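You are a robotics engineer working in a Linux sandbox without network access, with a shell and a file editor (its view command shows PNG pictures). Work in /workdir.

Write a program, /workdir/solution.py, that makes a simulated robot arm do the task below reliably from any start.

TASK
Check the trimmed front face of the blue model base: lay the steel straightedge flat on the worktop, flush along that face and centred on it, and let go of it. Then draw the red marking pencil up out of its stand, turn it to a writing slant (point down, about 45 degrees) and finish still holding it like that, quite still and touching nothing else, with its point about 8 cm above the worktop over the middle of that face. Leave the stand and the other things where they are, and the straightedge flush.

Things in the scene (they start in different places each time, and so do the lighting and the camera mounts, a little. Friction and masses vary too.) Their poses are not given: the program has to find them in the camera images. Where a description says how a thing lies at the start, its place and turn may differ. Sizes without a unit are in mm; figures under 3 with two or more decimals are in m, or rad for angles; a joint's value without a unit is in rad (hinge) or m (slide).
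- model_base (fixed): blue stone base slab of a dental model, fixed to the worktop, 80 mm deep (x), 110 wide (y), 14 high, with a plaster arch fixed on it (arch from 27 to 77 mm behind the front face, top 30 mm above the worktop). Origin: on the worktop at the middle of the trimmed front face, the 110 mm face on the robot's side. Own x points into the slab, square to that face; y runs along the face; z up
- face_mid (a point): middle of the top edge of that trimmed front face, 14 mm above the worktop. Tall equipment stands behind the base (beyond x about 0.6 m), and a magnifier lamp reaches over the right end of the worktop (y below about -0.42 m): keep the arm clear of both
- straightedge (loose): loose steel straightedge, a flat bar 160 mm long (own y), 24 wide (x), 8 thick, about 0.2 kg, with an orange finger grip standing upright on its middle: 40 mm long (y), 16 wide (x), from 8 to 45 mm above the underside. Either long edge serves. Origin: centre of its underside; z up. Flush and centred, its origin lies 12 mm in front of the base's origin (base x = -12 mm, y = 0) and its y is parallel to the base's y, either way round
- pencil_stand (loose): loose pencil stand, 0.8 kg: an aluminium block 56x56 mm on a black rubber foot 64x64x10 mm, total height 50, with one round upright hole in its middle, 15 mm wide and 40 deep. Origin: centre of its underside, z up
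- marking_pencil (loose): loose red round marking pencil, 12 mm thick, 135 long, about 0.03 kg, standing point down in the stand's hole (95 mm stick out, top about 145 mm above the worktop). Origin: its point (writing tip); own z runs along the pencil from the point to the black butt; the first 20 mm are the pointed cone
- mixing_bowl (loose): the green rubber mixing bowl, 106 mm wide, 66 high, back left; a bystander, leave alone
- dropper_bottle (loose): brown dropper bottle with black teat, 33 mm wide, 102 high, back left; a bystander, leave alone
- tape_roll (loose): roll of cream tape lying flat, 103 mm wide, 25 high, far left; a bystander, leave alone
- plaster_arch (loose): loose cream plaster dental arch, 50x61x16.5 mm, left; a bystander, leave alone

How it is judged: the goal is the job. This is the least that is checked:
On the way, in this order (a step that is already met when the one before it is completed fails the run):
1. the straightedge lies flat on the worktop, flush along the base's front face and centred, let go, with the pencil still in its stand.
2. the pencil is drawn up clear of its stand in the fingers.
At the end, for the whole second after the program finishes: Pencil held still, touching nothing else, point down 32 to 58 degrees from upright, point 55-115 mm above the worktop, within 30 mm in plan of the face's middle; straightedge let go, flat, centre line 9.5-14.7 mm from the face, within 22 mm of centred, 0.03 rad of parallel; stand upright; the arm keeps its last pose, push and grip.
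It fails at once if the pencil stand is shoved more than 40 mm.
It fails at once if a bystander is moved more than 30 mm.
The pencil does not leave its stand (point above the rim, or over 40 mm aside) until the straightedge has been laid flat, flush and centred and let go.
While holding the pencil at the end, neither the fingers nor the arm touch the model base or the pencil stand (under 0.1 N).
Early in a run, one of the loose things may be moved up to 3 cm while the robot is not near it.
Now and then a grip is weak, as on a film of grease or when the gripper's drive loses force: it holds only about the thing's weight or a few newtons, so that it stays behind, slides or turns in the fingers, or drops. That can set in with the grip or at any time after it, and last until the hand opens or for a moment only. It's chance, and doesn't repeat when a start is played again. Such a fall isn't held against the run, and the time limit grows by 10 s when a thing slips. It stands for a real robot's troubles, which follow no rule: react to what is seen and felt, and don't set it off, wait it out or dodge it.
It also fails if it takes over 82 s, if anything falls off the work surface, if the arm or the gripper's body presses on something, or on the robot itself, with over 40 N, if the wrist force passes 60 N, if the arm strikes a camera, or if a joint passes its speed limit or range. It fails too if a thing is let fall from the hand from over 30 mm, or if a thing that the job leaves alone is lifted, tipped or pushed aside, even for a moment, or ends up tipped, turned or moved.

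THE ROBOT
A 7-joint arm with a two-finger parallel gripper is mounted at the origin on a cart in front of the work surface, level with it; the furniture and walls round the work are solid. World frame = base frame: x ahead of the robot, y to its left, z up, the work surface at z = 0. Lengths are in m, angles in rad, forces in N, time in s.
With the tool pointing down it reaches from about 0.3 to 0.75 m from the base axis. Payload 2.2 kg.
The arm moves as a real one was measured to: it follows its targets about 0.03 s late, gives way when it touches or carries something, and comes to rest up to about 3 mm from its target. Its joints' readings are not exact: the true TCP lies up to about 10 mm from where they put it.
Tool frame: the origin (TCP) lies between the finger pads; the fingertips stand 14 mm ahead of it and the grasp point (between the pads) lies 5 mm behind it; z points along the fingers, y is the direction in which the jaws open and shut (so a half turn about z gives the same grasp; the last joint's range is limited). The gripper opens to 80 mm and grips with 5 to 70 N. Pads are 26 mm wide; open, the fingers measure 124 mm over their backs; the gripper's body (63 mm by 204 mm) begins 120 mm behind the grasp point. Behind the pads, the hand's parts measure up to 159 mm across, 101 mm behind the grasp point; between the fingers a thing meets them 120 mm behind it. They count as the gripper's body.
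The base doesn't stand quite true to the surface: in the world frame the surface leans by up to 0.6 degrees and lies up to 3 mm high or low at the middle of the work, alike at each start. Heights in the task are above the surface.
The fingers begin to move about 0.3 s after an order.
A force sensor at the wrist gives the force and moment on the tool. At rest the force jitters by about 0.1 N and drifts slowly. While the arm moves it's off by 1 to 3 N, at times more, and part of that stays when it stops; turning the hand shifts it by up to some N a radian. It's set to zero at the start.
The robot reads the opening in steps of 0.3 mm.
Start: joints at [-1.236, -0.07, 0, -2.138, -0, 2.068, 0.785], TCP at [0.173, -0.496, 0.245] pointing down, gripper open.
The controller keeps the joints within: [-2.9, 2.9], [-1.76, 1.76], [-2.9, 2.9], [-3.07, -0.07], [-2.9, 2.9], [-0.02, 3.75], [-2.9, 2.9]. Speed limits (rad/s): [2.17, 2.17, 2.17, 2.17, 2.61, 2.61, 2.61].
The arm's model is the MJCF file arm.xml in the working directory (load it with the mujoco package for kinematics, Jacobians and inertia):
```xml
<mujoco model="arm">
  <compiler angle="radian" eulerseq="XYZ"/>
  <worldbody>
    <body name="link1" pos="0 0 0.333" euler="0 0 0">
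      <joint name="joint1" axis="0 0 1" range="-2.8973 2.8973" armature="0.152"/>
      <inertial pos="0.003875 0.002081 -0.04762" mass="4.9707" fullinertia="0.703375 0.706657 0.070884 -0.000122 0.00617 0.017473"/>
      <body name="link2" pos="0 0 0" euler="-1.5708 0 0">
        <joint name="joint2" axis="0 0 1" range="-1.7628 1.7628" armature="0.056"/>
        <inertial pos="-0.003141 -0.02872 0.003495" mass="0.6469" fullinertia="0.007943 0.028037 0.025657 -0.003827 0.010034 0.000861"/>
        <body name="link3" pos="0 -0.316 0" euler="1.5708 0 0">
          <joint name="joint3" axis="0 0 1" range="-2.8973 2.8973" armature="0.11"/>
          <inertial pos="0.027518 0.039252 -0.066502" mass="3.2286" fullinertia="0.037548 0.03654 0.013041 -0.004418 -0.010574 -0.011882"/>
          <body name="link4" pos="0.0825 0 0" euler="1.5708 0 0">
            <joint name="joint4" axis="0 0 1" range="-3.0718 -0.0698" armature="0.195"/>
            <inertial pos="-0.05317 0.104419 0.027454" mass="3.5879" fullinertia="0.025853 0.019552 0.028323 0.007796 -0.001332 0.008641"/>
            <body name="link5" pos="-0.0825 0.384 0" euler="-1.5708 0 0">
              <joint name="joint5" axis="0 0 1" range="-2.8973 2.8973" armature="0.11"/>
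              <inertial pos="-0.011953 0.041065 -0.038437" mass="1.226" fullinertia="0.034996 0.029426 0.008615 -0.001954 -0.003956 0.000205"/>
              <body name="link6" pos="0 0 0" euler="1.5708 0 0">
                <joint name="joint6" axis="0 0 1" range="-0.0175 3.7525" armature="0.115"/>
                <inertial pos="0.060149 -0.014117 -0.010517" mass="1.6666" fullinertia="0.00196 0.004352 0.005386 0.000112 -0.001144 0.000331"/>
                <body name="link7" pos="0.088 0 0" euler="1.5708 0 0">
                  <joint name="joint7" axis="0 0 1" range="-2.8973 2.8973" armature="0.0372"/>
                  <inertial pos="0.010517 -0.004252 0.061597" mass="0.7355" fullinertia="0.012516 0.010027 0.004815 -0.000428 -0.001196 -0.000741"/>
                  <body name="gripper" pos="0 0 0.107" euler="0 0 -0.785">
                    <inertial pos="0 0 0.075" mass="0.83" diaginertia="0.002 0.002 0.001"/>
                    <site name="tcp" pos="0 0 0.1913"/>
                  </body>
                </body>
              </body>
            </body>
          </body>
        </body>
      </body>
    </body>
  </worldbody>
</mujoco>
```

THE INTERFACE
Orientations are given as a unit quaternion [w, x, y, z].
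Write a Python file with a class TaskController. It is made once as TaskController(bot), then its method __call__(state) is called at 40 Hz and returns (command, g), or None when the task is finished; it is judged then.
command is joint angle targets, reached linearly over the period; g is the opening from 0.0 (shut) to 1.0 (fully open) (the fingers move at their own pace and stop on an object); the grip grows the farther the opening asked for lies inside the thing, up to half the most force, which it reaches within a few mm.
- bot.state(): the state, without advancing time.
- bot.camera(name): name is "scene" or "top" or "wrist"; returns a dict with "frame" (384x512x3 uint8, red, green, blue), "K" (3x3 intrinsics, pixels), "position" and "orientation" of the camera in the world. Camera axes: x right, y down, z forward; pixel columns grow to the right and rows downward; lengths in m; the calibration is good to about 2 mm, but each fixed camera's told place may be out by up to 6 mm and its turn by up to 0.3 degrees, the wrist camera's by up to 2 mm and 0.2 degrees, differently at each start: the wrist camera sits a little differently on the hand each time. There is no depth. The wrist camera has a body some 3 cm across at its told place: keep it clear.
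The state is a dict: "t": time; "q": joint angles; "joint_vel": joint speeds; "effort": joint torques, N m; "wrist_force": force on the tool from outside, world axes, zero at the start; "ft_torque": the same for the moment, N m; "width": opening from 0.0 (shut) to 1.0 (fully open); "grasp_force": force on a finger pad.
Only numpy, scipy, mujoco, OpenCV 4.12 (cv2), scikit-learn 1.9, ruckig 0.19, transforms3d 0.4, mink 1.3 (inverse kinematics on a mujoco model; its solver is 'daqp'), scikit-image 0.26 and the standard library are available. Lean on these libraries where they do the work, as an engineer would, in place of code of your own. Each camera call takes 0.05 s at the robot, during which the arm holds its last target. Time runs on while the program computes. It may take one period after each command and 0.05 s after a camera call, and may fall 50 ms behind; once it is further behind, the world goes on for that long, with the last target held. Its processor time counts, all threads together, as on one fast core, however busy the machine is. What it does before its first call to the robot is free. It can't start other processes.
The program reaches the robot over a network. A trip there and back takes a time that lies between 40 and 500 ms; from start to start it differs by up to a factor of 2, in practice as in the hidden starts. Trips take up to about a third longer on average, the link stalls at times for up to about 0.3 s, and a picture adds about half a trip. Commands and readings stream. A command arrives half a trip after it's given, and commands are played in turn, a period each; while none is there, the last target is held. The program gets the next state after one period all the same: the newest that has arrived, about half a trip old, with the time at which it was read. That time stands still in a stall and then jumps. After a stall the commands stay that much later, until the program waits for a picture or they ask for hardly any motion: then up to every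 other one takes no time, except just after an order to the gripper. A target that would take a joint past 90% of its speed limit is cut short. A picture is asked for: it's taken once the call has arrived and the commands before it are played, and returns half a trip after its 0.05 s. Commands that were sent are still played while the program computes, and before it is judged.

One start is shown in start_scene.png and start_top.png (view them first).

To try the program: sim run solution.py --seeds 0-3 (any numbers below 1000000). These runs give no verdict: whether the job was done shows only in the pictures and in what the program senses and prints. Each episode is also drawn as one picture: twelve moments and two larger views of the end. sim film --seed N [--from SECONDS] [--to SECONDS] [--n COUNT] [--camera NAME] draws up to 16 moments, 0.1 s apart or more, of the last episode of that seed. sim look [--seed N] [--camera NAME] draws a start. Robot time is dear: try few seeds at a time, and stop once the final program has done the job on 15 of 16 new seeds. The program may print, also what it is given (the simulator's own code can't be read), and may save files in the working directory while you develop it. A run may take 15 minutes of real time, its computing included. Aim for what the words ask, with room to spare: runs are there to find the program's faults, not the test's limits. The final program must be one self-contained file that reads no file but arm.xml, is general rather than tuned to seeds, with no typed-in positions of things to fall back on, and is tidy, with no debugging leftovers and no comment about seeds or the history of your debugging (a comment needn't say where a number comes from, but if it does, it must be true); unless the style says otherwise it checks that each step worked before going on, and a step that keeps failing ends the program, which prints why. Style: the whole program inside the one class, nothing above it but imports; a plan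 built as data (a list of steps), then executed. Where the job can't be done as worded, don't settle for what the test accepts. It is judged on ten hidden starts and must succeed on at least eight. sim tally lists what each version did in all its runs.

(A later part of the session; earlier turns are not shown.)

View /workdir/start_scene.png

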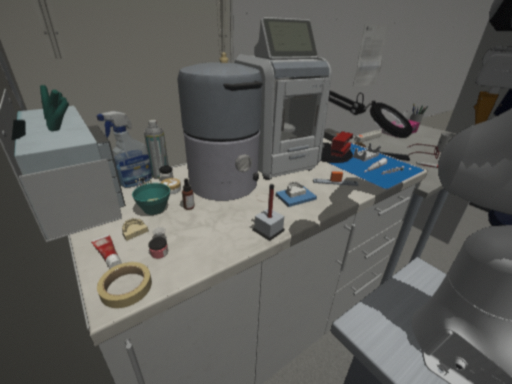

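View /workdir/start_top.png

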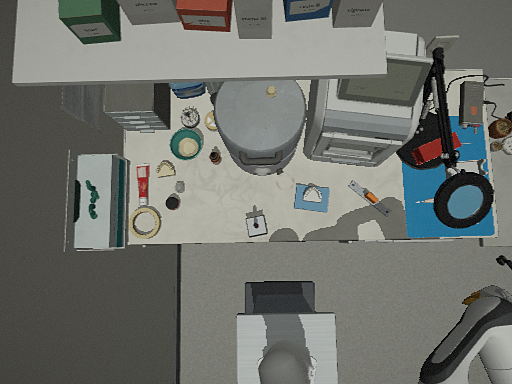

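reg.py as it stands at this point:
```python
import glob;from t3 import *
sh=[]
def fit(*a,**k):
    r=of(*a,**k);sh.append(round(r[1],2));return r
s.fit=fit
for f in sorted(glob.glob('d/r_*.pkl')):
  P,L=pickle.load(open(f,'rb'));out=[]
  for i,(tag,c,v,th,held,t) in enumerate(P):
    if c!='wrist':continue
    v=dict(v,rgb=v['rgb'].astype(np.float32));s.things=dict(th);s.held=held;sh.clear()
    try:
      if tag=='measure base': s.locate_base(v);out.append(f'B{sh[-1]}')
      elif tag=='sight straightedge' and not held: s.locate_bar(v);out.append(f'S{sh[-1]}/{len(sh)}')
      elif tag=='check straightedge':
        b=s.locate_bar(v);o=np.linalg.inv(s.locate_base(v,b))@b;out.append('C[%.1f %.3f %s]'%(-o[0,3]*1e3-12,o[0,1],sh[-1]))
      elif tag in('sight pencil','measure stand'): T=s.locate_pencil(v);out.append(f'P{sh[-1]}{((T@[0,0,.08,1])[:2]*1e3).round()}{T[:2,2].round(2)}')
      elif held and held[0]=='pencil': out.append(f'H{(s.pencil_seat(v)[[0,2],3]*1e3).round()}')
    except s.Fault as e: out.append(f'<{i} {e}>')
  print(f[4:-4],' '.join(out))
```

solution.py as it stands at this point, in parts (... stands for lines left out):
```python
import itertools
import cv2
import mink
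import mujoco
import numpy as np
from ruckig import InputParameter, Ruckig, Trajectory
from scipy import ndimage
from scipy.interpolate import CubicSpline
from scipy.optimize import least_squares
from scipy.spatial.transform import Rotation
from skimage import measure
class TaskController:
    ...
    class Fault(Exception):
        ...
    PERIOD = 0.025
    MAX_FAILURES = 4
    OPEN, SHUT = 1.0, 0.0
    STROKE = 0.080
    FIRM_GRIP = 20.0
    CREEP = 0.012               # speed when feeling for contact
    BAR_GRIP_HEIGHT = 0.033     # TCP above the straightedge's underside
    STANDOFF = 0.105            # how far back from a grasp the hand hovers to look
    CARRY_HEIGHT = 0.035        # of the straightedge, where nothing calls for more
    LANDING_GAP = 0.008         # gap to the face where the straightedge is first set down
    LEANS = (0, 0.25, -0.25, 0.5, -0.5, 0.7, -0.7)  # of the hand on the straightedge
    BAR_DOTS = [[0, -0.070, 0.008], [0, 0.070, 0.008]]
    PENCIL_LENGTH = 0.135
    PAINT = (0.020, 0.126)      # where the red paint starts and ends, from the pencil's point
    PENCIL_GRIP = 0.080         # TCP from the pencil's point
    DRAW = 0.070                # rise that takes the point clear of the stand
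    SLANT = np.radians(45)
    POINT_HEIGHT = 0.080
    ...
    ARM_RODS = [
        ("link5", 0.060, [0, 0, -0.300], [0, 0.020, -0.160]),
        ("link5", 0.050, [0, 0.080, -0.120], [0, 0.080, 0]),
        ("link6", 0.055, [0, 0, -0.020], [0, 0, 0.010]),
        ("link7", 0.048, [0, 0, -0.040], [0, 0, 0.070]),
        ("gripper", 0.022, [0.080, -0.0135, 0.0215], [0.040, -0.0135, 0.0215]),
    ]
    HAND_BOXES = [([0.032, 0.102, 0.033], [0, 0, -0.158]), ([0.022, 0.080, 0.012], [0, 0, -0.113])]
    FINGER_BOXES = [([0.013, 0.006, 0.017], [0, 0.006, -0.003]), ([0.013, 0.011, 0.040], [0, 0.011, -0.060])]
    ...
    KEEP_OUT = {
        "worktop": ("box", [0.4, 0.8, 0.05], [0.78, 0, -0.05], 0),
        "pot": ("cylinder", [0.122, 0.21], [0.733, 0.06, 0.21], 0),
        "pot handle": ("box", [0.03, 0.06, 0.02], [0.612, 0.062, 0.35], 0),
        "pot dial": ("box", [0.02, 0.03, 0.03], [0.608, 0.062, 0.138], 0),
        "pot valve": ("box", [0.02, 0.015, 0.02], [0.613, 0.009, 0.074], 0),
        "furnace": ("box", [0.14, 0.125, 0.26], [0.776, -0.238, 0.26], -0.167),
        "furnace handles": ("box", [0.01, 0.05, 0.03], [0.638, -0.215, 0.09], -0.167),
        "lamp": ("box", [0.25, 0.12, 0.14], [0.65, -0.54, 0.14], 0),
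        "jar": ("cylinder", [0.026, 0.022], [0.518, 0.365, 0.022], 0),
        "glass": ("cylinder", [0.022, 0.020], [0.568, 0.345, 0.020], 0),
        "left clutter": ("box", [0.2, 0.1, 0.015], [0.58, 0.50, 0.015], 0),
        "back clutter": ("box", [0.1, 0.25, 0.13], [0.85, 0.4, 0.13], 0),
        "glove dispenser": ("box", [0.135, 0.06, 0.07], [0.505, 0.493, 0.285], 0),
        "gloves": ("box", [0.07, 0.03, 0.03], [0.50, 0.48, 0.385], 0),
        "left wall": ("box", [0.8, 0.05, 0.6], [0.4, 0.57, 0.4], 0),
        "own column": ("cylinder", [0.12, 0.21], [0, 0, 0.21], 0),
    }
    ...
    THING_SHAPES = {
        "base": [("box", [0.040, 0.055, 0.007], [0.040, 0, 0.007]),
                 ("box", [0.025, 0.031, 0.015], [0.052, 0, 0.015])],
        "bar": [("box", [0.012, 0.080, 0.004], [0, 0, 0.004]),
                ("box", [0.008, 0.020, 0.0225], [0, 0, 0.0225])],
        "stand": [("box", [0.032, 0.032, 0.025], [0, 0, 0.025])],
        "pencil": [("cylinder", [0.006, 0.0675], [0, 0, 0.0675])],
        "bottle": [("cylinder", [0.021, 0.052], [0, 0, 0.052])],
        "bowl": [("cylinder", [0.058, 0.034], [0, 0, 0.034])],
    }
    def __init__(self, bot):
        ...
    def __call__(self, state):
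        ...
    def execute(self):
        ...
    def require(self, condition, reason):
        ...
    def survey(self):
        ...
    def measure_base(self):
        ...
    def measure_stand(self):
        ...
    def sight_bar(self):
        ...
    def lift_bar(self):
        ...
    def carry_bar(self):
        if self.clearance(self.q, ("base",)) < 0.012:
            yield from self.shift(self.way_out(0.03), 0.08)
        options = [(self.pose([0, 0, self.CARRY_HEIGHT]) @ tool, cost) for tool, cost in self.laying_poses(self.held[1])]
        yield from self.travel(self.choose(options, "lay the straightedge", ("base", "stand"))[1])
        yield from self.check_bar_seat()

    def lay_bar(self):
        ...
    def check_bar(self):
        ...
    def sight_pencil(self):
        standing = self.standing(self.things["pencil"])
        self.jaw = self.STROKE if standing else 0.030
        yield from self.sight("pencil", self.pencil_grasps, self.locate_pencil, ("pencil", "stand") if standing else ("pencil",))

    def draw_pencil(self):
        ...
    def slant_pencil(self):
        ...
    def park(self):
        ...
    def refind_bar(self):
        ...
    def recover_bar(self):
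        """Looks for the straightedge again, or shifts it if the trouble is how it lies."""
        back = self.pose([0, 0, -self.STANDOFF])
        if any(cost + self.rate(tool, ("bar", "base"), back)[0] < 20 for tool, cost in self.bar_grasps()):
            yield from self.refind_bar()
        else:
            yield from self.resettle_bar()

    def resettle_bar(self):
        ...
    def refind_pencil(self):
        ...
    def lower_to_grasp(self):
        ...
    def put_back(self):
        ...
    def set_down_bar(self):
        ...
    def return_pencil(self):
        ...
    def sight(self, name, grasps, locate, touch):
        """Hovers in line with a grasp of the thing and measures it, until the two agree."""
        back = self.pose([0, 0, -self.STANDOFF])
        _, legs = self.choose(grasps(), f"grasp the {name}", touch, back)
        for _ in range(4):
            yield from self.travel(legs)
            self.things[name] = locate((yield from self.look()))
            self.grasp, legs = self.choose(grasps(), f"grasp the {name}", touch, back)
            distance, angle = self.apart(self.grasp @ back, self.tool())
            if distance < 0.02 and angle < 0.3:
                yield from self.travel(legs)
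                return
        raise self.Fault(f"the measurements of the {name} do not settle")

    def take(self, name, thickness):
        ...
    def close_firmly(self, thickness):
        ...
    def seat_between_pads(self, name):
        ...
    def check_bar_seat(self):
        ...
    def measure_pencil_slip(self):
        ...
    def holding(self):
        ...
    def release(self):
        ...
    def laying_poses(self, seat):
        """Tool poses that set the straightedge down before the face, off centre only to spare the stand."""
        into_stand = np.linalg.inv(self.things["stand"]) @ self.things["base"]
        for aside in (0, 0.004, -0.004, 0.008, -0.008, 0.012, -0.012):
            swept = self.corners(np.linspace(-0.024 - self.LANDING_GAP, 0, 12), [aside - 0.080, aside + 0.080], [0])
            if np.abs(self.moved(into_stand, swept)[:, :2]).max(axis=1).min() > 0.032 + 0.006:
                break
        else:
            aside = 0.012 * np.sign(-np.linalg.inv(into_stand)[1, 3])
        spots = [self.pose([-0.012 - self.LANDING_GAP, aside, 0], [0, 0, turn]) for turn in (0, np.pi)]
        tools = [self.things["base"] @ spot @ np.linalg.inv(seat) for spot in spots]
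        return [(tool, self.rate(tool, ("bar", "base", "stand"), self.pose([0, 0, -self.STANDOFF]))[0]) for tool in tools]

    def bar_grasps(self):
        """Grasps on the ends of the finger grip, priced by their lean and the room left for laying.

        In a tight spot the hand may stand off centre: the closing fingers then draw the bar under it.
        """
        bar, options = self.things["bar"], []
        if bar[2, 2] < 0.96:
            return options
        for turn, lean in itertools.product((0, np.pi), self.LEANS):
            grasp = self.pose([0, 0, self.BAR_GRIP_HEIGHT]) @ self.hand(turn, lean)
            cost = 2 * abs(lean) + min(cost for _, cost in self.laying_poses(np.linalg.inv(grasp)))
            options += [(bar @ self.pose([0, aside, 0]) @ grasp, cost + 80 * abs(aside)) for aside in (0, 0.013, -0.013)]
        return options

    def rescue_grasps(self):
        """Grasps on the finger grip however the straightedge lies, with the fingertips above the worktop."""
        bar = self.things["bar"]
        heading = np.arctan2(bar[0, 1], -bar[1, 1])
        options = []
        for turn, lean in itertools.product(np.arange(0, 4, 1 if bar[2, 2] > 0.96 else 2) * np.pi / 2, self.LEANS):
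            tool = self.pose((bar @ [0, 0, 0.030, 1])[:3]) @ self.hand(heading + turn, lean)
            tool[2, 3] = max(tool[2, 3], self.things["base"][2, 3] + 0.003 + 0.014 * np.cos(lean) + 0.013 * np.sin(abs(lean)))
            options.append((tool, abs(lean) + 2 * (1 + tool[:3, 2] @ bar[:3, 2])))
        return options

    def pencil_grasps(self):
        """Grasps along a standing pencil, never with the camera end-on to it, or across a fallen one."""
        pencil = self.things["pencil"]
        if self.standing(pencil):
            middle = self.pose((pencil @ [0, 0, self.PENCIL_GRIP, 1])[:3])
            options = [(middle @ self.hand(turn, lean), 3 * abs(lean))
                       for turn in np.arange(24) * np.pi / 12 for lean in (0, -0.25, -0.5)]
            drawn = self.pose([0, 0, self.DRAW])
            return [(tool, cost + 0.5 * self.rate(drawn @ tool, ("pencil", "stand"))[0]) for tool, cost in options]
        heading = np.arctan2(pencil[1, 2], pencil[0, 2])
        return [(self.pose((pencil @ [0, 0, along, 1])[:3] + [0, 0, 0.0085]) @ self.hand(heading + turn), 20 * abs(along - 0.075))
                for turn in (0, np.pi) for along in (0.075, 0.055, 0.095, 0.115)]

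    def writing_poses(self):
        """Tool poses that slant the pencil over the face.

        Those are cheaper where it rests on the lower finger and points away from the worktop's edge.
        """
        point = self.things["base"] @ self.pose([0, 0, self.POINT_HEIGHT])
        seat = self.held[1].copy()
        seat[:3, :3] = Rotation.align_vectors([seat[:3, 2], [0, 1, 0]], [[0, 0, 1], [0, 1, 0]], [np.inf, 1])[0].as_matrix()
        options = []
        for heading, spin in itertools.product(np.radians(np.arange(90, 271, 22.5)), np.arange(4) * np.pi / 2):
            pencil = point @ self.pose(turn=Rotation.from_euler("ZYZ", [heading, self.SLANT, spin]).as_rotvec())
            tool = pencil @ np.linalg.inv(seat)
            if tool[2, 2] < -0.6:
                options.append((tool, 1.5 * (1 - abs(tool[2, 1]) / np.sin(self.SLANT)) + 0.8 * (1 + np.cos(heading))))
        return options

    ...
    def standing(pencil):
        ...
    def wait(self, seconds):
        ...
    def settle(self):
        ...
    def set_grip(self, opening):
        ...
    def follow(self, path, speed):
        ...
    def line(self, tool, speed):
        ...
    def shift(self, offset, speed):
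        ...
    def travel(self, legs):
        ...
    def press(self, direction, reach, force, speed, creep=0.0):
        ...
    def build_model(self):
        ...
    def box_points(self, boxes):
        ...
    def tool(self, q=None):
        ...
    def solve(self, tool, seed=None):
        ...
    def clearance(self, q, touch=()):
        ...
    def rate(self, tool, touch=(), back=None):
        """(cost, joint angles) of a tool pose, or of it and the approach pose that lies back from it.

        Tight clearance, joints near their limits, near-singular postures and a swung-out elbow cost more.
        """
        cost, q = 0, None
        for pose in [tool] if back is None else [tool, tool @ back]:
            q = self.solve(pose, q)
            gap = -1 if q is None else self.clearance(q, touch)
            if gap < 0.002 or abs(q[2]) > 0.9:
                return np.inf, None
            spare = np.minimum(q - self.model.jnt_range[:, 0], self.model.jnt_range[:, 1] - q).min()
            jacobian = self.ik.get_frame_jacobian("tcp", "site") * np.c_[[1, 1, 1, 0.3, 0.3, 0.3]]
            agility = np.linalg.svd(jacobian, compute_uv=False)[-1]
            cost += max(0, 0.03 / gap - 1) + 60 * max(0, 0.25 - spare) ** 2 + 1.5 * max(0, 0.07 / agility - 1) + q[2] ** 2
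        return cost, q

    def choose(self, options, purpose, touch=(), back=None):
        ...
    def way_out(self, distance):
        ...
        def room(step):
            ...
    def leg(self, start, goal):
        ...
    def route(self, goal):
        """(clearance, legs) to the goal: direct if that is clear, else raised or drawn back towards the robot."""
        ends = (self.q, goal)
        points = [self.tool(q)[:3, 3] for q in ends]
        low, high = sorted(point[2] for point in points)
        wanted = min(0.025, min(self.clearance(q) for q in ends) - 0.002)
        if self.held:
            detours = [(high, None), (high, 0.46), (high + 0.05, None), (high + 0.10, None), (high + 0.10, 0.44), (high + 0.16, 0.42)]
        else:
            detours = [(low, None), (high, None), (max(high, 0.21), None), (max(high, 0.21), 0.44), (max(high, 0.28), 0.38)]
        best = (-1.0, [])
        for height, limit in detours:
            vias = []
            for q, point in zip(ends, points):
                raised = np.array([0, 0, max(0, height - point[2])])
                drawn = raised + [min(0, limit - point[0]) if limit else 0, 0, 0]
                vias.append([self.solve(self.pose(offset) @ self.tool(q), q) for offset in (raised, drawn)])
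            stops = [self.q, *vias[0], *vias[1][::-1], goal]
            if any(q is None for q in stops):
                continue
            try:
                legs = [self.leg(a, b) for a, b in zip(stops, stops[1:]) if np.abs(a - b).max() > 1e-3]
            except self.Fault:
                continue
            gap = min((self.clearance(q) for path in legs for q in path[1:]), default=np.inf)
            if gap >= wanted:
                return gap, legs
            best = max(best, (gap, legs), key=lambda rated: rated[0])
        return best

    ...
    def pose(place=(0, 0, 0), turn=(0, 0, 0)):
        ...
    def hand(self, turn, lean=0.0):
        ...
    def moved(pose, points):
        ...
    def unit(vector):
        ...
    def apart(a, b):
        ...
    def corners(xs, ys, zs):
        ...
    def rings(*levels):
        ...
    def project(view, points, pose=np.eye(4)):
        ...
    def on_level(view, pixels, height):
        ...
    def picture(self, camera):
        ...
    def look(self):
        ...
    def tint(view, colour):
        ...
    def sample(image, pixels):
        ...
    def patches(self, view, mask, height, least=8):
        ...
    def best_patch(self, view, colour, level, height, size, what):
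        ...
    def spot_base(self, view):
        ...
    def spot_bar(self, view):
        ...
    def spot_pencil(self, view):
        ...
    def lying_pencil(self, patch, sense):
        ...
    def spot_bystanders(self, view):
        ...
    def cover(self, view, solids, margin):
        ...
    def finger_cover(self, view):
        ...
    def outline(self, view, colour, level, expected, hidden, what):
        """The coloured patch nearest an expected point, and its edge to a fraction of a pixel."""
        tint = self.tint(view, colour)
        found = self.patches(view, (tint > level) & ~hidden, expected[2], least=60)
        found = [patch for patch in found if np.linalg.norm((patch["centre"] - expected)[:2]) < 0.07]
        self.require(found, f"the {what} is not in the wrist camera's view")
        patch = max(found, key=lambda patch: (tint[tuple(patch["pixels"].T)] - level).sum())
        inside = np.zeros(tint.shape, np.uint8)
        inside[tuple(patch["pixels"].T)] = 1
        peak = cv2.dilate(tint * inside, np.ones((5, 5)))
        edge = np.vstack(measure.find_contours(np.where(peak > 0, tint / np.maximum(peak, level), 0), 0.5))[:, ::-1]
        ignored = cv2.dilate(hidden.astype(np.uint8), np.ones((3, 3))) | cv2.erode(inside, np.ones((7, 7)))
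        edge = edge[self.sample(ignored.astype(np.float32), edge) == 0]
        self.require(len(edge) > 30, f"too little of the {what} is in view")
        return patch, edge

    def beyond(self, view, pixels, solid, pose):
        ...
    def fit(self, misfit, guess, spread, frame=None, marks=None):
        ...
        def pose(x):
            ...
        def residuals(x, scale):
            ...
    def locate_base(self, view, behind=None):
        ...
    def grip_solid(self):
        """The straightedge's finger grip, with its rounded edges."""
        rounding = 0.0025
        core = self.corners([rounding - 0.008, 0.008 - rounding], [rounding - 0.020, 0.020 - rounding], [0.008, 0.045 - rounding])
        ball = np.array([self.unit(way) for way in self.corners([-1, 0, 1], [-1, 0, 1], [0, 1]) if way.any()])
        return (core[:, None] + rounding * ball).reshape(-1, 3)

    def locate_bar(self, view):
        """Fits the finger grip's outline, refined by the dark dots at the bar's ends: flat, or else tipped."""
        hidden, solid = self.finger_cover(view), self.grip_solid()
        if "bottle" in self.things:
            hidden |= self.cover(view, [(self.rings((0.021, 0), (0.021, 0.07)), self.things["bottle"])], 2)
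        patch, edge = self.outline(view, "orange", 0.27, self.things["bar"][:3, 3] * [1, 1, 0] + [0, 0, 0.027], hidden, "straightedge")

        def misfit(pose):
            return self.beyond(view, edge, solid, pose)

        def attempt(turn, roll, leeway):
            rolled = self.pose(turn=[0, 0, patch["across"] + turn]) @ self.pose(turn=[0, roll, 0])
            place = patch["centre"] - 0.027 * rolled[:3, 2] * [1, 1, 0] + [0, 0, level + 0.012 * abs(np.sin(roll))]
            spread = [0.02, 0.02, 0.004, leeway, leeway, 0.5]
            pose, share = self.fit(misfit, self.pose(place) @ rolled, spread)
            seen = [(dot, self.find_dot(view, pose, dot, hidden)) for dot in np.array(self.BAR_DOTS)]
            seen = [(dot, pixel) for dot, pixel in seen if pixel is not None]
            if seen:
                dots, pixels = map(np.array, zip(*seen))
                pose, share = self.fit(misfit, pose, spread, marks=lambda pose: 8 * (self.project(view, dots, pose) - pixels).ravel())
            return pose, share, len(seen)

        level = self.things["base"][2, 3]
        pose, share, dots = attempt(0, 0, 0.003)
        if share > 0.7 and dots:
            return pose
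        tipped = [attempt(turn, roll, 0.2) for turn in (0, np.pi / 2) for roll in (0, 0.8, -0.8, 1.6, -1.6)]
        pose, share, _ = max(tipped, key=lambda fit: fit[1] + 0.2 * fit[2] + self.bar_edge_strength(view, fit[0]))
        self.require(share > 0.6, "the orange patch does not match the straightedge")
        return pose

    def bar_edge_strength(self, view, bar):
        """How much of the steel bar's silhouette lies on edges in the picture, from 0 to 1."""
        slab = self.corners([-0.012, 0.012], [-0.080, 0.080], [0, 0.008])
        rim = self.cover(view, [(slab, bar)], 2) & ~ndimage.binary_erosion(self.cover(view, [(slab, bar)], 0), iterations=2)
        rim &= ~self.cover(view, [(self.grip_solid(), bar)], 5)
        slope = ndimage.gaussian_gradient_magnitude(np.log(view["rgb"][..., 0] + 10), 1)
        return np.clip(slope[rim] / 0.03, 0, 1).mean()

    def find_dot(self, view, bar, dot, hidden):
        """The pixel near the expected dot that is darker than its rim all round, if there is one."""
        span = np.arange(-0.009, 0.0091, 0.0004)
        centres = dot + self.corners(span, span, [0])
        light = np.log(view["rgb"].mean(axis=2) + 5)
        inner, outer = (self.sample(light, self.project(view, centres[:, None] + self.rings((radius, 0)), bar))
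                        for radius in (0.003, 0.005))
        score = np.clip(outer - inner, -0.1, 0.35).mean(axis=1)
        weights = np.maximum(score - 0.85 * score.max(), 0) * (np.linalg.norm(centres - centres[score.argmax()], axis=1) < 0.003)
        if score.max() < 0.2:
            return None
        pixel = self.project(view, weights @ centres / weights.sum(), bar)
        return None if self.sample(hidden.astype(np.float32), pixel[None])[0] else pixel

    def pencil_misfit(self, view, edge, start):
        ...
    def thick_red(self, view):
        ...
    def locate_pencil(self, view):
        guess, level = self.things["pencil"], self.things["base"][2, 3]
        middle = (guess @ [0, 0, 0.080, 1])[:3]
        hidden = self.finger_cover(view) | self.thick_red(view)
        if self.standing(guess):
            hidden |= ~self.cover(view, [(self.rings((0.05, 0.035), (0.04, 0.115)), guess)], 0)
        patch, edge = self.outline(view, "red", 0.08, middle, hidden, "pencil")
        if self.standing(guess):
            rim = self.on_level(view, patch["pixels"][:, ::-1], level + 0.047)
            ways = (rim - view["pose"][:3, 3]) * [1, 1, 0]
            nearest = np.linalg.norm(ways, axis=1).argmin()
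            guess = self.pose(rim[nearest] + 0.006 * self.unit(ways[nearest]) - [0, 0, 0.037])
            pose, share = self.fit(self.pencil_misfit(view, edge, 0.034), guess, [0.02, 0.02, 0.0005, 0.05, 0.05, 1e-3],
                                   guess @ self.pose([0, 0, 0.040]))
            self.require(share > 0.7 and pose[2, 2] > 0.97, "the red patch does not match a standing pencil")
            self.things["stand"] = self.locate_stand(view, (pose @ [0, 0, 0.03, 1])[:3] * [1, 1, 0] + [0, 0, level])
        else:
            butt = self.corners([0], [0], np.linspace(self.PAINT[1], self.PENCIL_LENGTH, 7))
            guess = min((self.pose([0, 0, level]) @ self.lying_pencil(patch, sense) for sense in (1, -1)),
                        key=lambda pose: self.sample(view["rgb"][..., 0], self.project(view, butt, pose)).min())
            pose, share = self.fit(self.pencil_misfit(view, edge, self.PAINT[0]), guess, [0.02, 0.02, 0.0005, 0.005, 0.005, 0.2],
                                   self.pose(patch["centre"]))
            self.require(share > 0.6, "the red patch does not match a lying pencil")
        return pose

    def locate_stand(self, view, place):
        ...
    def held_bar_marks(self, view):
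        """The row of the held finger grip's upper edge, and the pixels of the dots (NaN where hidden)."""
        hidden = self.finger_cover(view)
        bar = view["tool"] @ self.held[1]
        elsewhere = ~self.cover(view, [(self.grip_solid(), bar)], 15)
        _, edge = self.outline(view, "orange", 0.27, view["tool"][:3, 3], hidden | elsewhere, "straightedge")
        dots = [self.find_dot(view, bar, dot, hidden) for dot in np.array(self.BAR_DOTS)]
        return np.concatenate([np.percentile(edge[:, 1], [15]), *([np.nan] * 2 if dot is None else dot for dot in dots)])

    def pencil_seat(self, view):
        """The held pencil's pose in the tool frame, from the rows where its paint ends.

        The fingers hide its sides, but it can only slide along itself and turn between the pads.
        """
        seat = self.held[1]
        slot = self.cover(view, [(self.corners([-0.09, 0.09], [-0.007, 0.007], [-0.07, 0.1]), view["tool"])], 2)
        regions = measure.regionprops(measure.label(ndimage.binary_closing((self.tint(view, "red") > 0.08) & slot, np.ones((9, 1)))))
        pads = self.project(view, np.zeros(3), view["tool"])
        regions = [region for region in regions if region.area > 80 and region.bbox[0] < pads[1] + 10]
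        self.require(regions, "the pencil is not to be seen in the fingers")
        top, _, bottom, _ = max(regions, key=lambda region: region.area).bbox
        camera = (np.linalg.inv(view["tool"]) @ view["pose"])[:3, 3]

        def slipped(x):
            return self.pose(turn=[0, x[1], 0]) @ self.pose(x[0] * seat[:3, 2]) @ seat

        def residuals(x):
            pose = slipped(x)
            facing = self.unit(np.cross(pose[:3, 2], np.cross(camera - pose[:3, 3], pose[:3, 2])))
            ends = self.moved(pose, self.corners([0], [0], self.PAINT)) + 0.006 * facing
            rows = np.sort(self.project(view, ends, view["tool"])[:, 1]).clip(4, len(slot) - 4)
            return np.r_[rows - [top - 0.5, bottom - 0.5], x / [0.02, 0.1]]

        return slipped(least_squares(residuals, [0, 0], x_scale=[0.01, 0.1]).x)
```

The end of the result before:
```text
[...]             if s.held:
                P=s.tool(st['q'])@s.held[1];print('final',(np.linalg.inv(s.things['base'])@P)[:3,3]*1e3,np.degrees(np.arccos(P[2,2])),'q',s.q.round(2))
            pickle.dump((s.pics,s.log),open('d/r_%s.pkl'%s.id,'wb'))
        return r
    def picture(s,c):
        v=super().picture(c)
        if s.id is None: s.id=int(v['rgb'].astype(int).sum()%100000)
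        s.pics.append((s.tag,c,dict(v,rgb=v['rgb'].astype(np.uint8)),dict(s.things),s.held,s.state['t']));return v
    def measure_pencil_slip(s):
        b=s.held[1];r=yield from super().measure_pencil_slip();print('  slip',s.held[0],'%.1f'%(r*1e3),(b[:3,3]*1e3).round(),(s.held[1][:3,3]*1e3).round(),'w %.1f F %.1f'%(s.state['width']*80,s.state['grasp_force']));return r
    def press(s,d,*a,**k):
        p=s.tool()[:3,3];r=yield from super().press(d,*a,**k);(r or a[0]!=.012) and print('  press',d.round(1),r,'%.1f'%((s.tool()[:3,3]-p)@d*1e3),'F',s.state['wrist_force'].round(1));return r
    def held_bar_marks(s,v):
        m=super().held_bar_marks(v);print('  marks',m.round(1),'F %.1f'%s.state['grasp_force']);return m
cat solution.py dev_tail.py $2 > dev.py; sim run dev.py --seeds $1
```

```bash
cd /workdir && awk 'length>120{print NR": "length}' solution.py | tr '\n' ' '; cat ed.py; sim tally | tail -30
```

```text
189: 121 214: 129 408: 122 421: 121 431: 126 445: 130 455: 123 647: 122 706: 134 708: 124 957: 130 966: 135 980: 134 995: 124 1008: 129 1046: 129 1066: 121 1075: 133 class Ed:
    def __init__(s,f='solution.py'): s.f=f;s.s=open(f).read()
    def rep(s,a,b):
        assert s.s.count(a)==1,(s.s.count(a),a); s.s=s.s.replace(a,b)
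    def between(s,a,b,new):
        i=s.s.index(a);j=s.s.index(b,i);s.s=s.s[:i]+new+s.s[j:]
    def save(s): open(s.f,'w').write(s.s)
versions 1-4: 5 runs
version 5, dev.py: 3 runs, on seeds 0-2; peak wrist force 17 N, highest fall 0 mm, largest shift of a thing to be left alone 0 mm
version 6, dev.py: 5 runs, on seeds 12,22-23,27,32; peak wrist force 16 N, highest fall 0 mm, largest shift of a thing to be left alone 0 mm
version 7, dev.py: 4 runs, on seeds 12,27,32,38; peak wrist force 12 N, highest fall 0 mm, largest shift of a thing to be left alone 0 mm
version 8, dev.py: 1 runs, on seeds 38; peak wrist force 11 N, highest fall 0 mm, largest shift of a thing to be left alone 0 mm
version 9, dev.py: 1 runs, on seeds 27; peak wrist force 11 N, highest fall 0 mm, largest shift of a thing to be left alone 0 mm
version 10, dev.py: 1 runs, on seeds 3; peak wrist force 15 N, highest fall 18 mm, largest shift of a thing to be left alone 0 mm
version 11, dev.py: 1 runs, on seeds 38; peak wrist force 12 N, highest fall 0 mm, largest shift of a thing to be left alone 0 mm
version 12, dev.py: 1 runs, on seeds 3; peak wrist force 48 N, highest fall 1052 mm, largest shift of a thing to be left alone 0 mm
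version 13, dev.py: 1 runs, on seeds 3; peak wrist force 3 N, highest fall 0 mm, largest shift of a thing to be left alone 0 mm
version 14, dev.py: 1 runs, on seeds 3; peak wrist force 13 N, highest fall 0 mm, largest shift of a thing to be left alone 0 mm
version 15, dev.py: 1 runs, on seeds 1; peak wrist force 8 N, highest fall 0 mm, largest shift of a thing to be left alone 0 mm
version 16, dev.py: 1 runs, on seeds 1; peak wrist force 15 N, highest fall 0 mm, largest shift of a thing to be left alone 0 mm
The program as it stands hasn't run.
```

```bash
cd /workdir && cat > e_tidy.py <<'EOF'
from ed import Ed
e=Ed()
e.rep('''        options = [(self.pose([0, 0, self.CARRY_HEIGHT]) @ tool, cost) for tool, cost in self.laying_poses(self.held[1])]
''','''        raised = self.pose([0, 0, self.CARRY_HEIGHT])
        options = [(raised @ tool, cost) for tool, cost in self.laying_poses(self.held[1])]
''')
e.rep('''        yield from self.sight("pencil", self.pencil_grasps, self.locate_pencil, ("pencil", "stand") if standing else ("pencil",))
''','''        touch = ("pencil", "stand") if standing else ("pencil",)
        yield from self.sight("pencil", self.pencil_grasps, self.locate_pencil, touch)
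''')
e.rep('''        return [(tool, self.rate(tool, ("bar", "base", "stand"), self.pose([0, 0, -self.STANDOFF]))[0]) for tool in tools]
''','''        back = self.pose([0, 0, -self.STANDOFF])
        return [(tool, self.rate(tool, ("bar", "base", "stand"), back)[0]) for tool in tools]
''')
e.rep('''            options += [(bar @ self.pose([0, aside, 0]) @ grasp, cost + 80 * abs(aside)) for aside in (0, 0.013, -0.013)]
''','''            options += [(bar @ self.pose([0, aside, 0]) @ grasp, cost + 80 * abs(aside))
                        for aside in (0, 0.013, -0.013)]
''')
e.rep('''            tool[2, 3] = max(tool[2, 3], self.things["base"][2, 3] + 0.003 + 0.014 * np.cos(lean) + 0.013 * np.sin(abs(lean)))
''','''            overhang = 0.014 * np.cos(lean) + 0.013 * np.sin(abs(lean))
            tool[2, 3] = max(tool[2, 3], self.things["base"][2, 3] + 0.003 + overhang)
''')
e.rep('''        return [(self.pose((pencil @ [0, 0, along, 1])[:3] + [0, 0, 0.0085]) @ self.hand(heading + turn), 20 * abs(along - 0.075))
                for turn''','''        return [(self.pose((pencil @ [0, 0, along, 1])[:3] + [0, 0, 0.0085]) @ self.hand(heading + turn),
                 20 * abs(along - 0.075))
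                for turn''')
e.rep('''        seat[:3, :3] = Rotation.align_vectors([seat[:3, 2], [0, 1, 0]], [[0, 0, 1], [0, 1, 0]], [np.inf, 1])[0].as_matrix()
''','''        unspun, _ = Rotation.align_vectors([seat[:3, 2], [0, 1, 0]], [[0, 0, 1], [0, 1, 0]], [np.inf, 1])
        seat[:3, :3] = unspun.as_matrix()
''')
e.rep('''            cost += max(0, 0.03 / gap - 1) + 60 * max(0, 0.25 - spare) ** 2 + 1.5 * max(0, 0.07 / agility - 1) + q[2] ** 2
''','''            cost += max(0, 0.03 / gap - 1) + 60 * max(0, 0.25 - spare) ** 2
            cost += 1.5 * max(0, 0.07 / agility - 1) + q[2] ** 2
''')
e.rep('''(high + 0.10, None), (high + 0.10, 0.44), (high + 0.16, 0.42)]''','''(high + 0.10, None),
                       (high + 0.10, 0.44), (high + 0.16, 0.42)]''')
e.rep('''(max(high, 0.21), None), (max(high, 0.21), 0.44),''','''(max(high, 0.21), None),
                       (max(high, 0.21), 0.44),''')
e.rep('''0.020 - rounding], [0.008, 0.045 - rounding])''','''0.020 - rounding],
                            [0.008, 0.045 - rounding])''')
e.rep('''        patch, edge = self.outline(view, "orange", 0.27, self.things["bar"][:3, 3] * [1, 1, 0] + [0, 0, 0.027], hidden, "straightedge")
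''','''        middle = self.things["bar"][:3, 3] * [1, 1, 0] + [0, 0, 0.027]
        patch, edge = self.outline(view, "orange", 0.27, middle, hidden, "straightedge")
''')
e.rep('''self.fit(misfit, pose, spread, marks=lambda''','''self.fit(misfit, pose, spread,
                                       marks=lambda''')
e.rep('''        rim = self.cover(view, [(slab, bar)], 2) & ~ndimage.binary_erosion(self.cover(view, [(slab, bar)], 0), iterations=2)
''','''        rim = self.cover(view, [(slab, bar)], 2)
        rim &= ~ndimage.binary_erosion(self.cover(view, [(slab, bar)], 0), iterations=2)
''')
e.rep('''        weights = np.maximum(score - 0.85 * score.max(), 0) * (np.linalg.norm(centres - centres[score.argmax()], axis=1) < 0.003)
        if score.max() < 0.2:
            return None
''','''        if score.max() < 0.2:
            return None
        near_best = np.linalg.norm(centres - centres[score.argmax()], axis=1) < 0.003
        weights = np.maximum(score - 0.85 * score.max(), 0) * near_best
''')
e.rep('''guess, [0.02, 0.02, 0.0005, 0.005, 0.005, 0.2],
                                   self.pose''','''guess,
                                   [0.02, 0.02, 0.0005, 0.005, 0.005, 0.2], self.pose''')
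e.rep('''        return np.concatenate([np.percentile(edge[:, 1], [15]), *([np.nan] * 2 if dot is None else dot for dot in dots)])
''','''        dots = [[np.nan, np.nan] if dot is None else dot for dot in dots]
        return np.concatenate([np.percentile(edge[:, 1], [15]), *dots])
''')
e.rep('''        regions = measure.regionprops(measure.label(ndimage.binary_closing((self.tint(view, "red") > 0.08) & slot, np.ones((9, 1)))))
''','''        red = ndimage.binary_closing((self.tint(view, "red") > 0.08) & slot, np.ones((9, 1)))
        regions = measure.regionprops(measure.label(red))
''')
e.rep('The coloured patch nearest an expected point,','The most colourful patch near an expected point,')
e.save()
EOF
python e_tidy.py && awk 'length>120{print NR": "length}' solution.py; python -m pyflakes solution.py 2>&1 | head; OMP_NUM_THREADS=1 OPENBLAS_NUM_THREADS=1 timeout 1500 python mock.py 2 | tail -8; python reg.py | tail -12
```

```text
10/110 ok t62 cpu1.9 v0.70 a7 c20@15 lim0.35 5.8 s: 'sight straightedge' failed: there is no room to grasp the bar
22/122 ok t37 cpu1.4 v0.69 a5 c3@8 lim0.33 
34/134 ok t54 cpu1.5 v0.69 a6 c13@3 lim0.30 3.5 s: 'sight straightedge' failed: there is no room to grasp the bar
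80 80 time mean/max 37.72204631344913 61.53715771799786
15487 B1.0 S1.0/2 S1.0/2 C[0.4 -0.000 1.0] P1.0[ 544. -316.][ 0.05 -0.02] H[42. 59.] H[46. 63.] H[46. 63.]
44880 B1.0 S1.0/2 C[-0.6 0.000 1.0] P1.0[ 534. -236.][-0.05 -0.02] P1.0[ 532. -233.][-0.04 -0.03] H[ 1. 76.] H[ 0. 75.]
56418 B1.0 S1.0/2 S0.99/2 S1.0/2 S1.0/2 S1.0/2 S1.0/2
67933 B0.98 S0.74/2 C[-0.0 -0.002 1.0] P1.0[ 518. -345.][-0.03 -0.03] H[24. 73.] H[24. 73.]
68287 B0.82 P1.0[452. 139.][0.04 0.03] S0.98/2 S0.99/2 S1.0/2 C[0.0 0.002 1.0] P1.0[451. 139.][0.03 0.03] H[ 1. 74.] H[ 1. 74.]
78249 B1.0 P1.0[ 523. -293.][0.01 0.04] H[-0. 76.] P0.96[ 430. -275.][-0.99 -0.14] H[77. 11.] H[77. 10.]
78589 B1.0 S0.99/2 S0.99/2 C[-0.1 0.001 1.0] P0.86[ 547. -363.][-0.04 -0.03] H[42. 65.] H[41. 65.] H[41. 66.] P0.98[ 548. -367.][ 0.02 -0.1 ] H[39. 68.] H[39. 68.]
80242 B1.0 S1.0/2 C[-0.5 -0.003 1.0] P0.97[536. 196.][ 0.05 -0.04] H[ 6. 74.] H[ 6. 74.]
8389 B0.85 S1.0/2 S1.0/2 S0.64/13 S1.0/13 S1.0/2 S1.0/2 C[0.3 -0.002 1.0]
97950 B0.95 S0.73/2 S0.71/2 C[-0.5 0.006 1.0] P0.94[592. 207.][-0.04  0.  ] P0.95[592. 207.][-0.04 -0.  ] P1.0[592. 207.][-0.04 -0.  ] H[38. 91.] P0.96[599. 206.][ 0.06 -0.02] P0.97[597. 206.][ 0.07 -0.03] H[ 8. 81.] H[ 7. 82.] H[ 7. 82.]
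```

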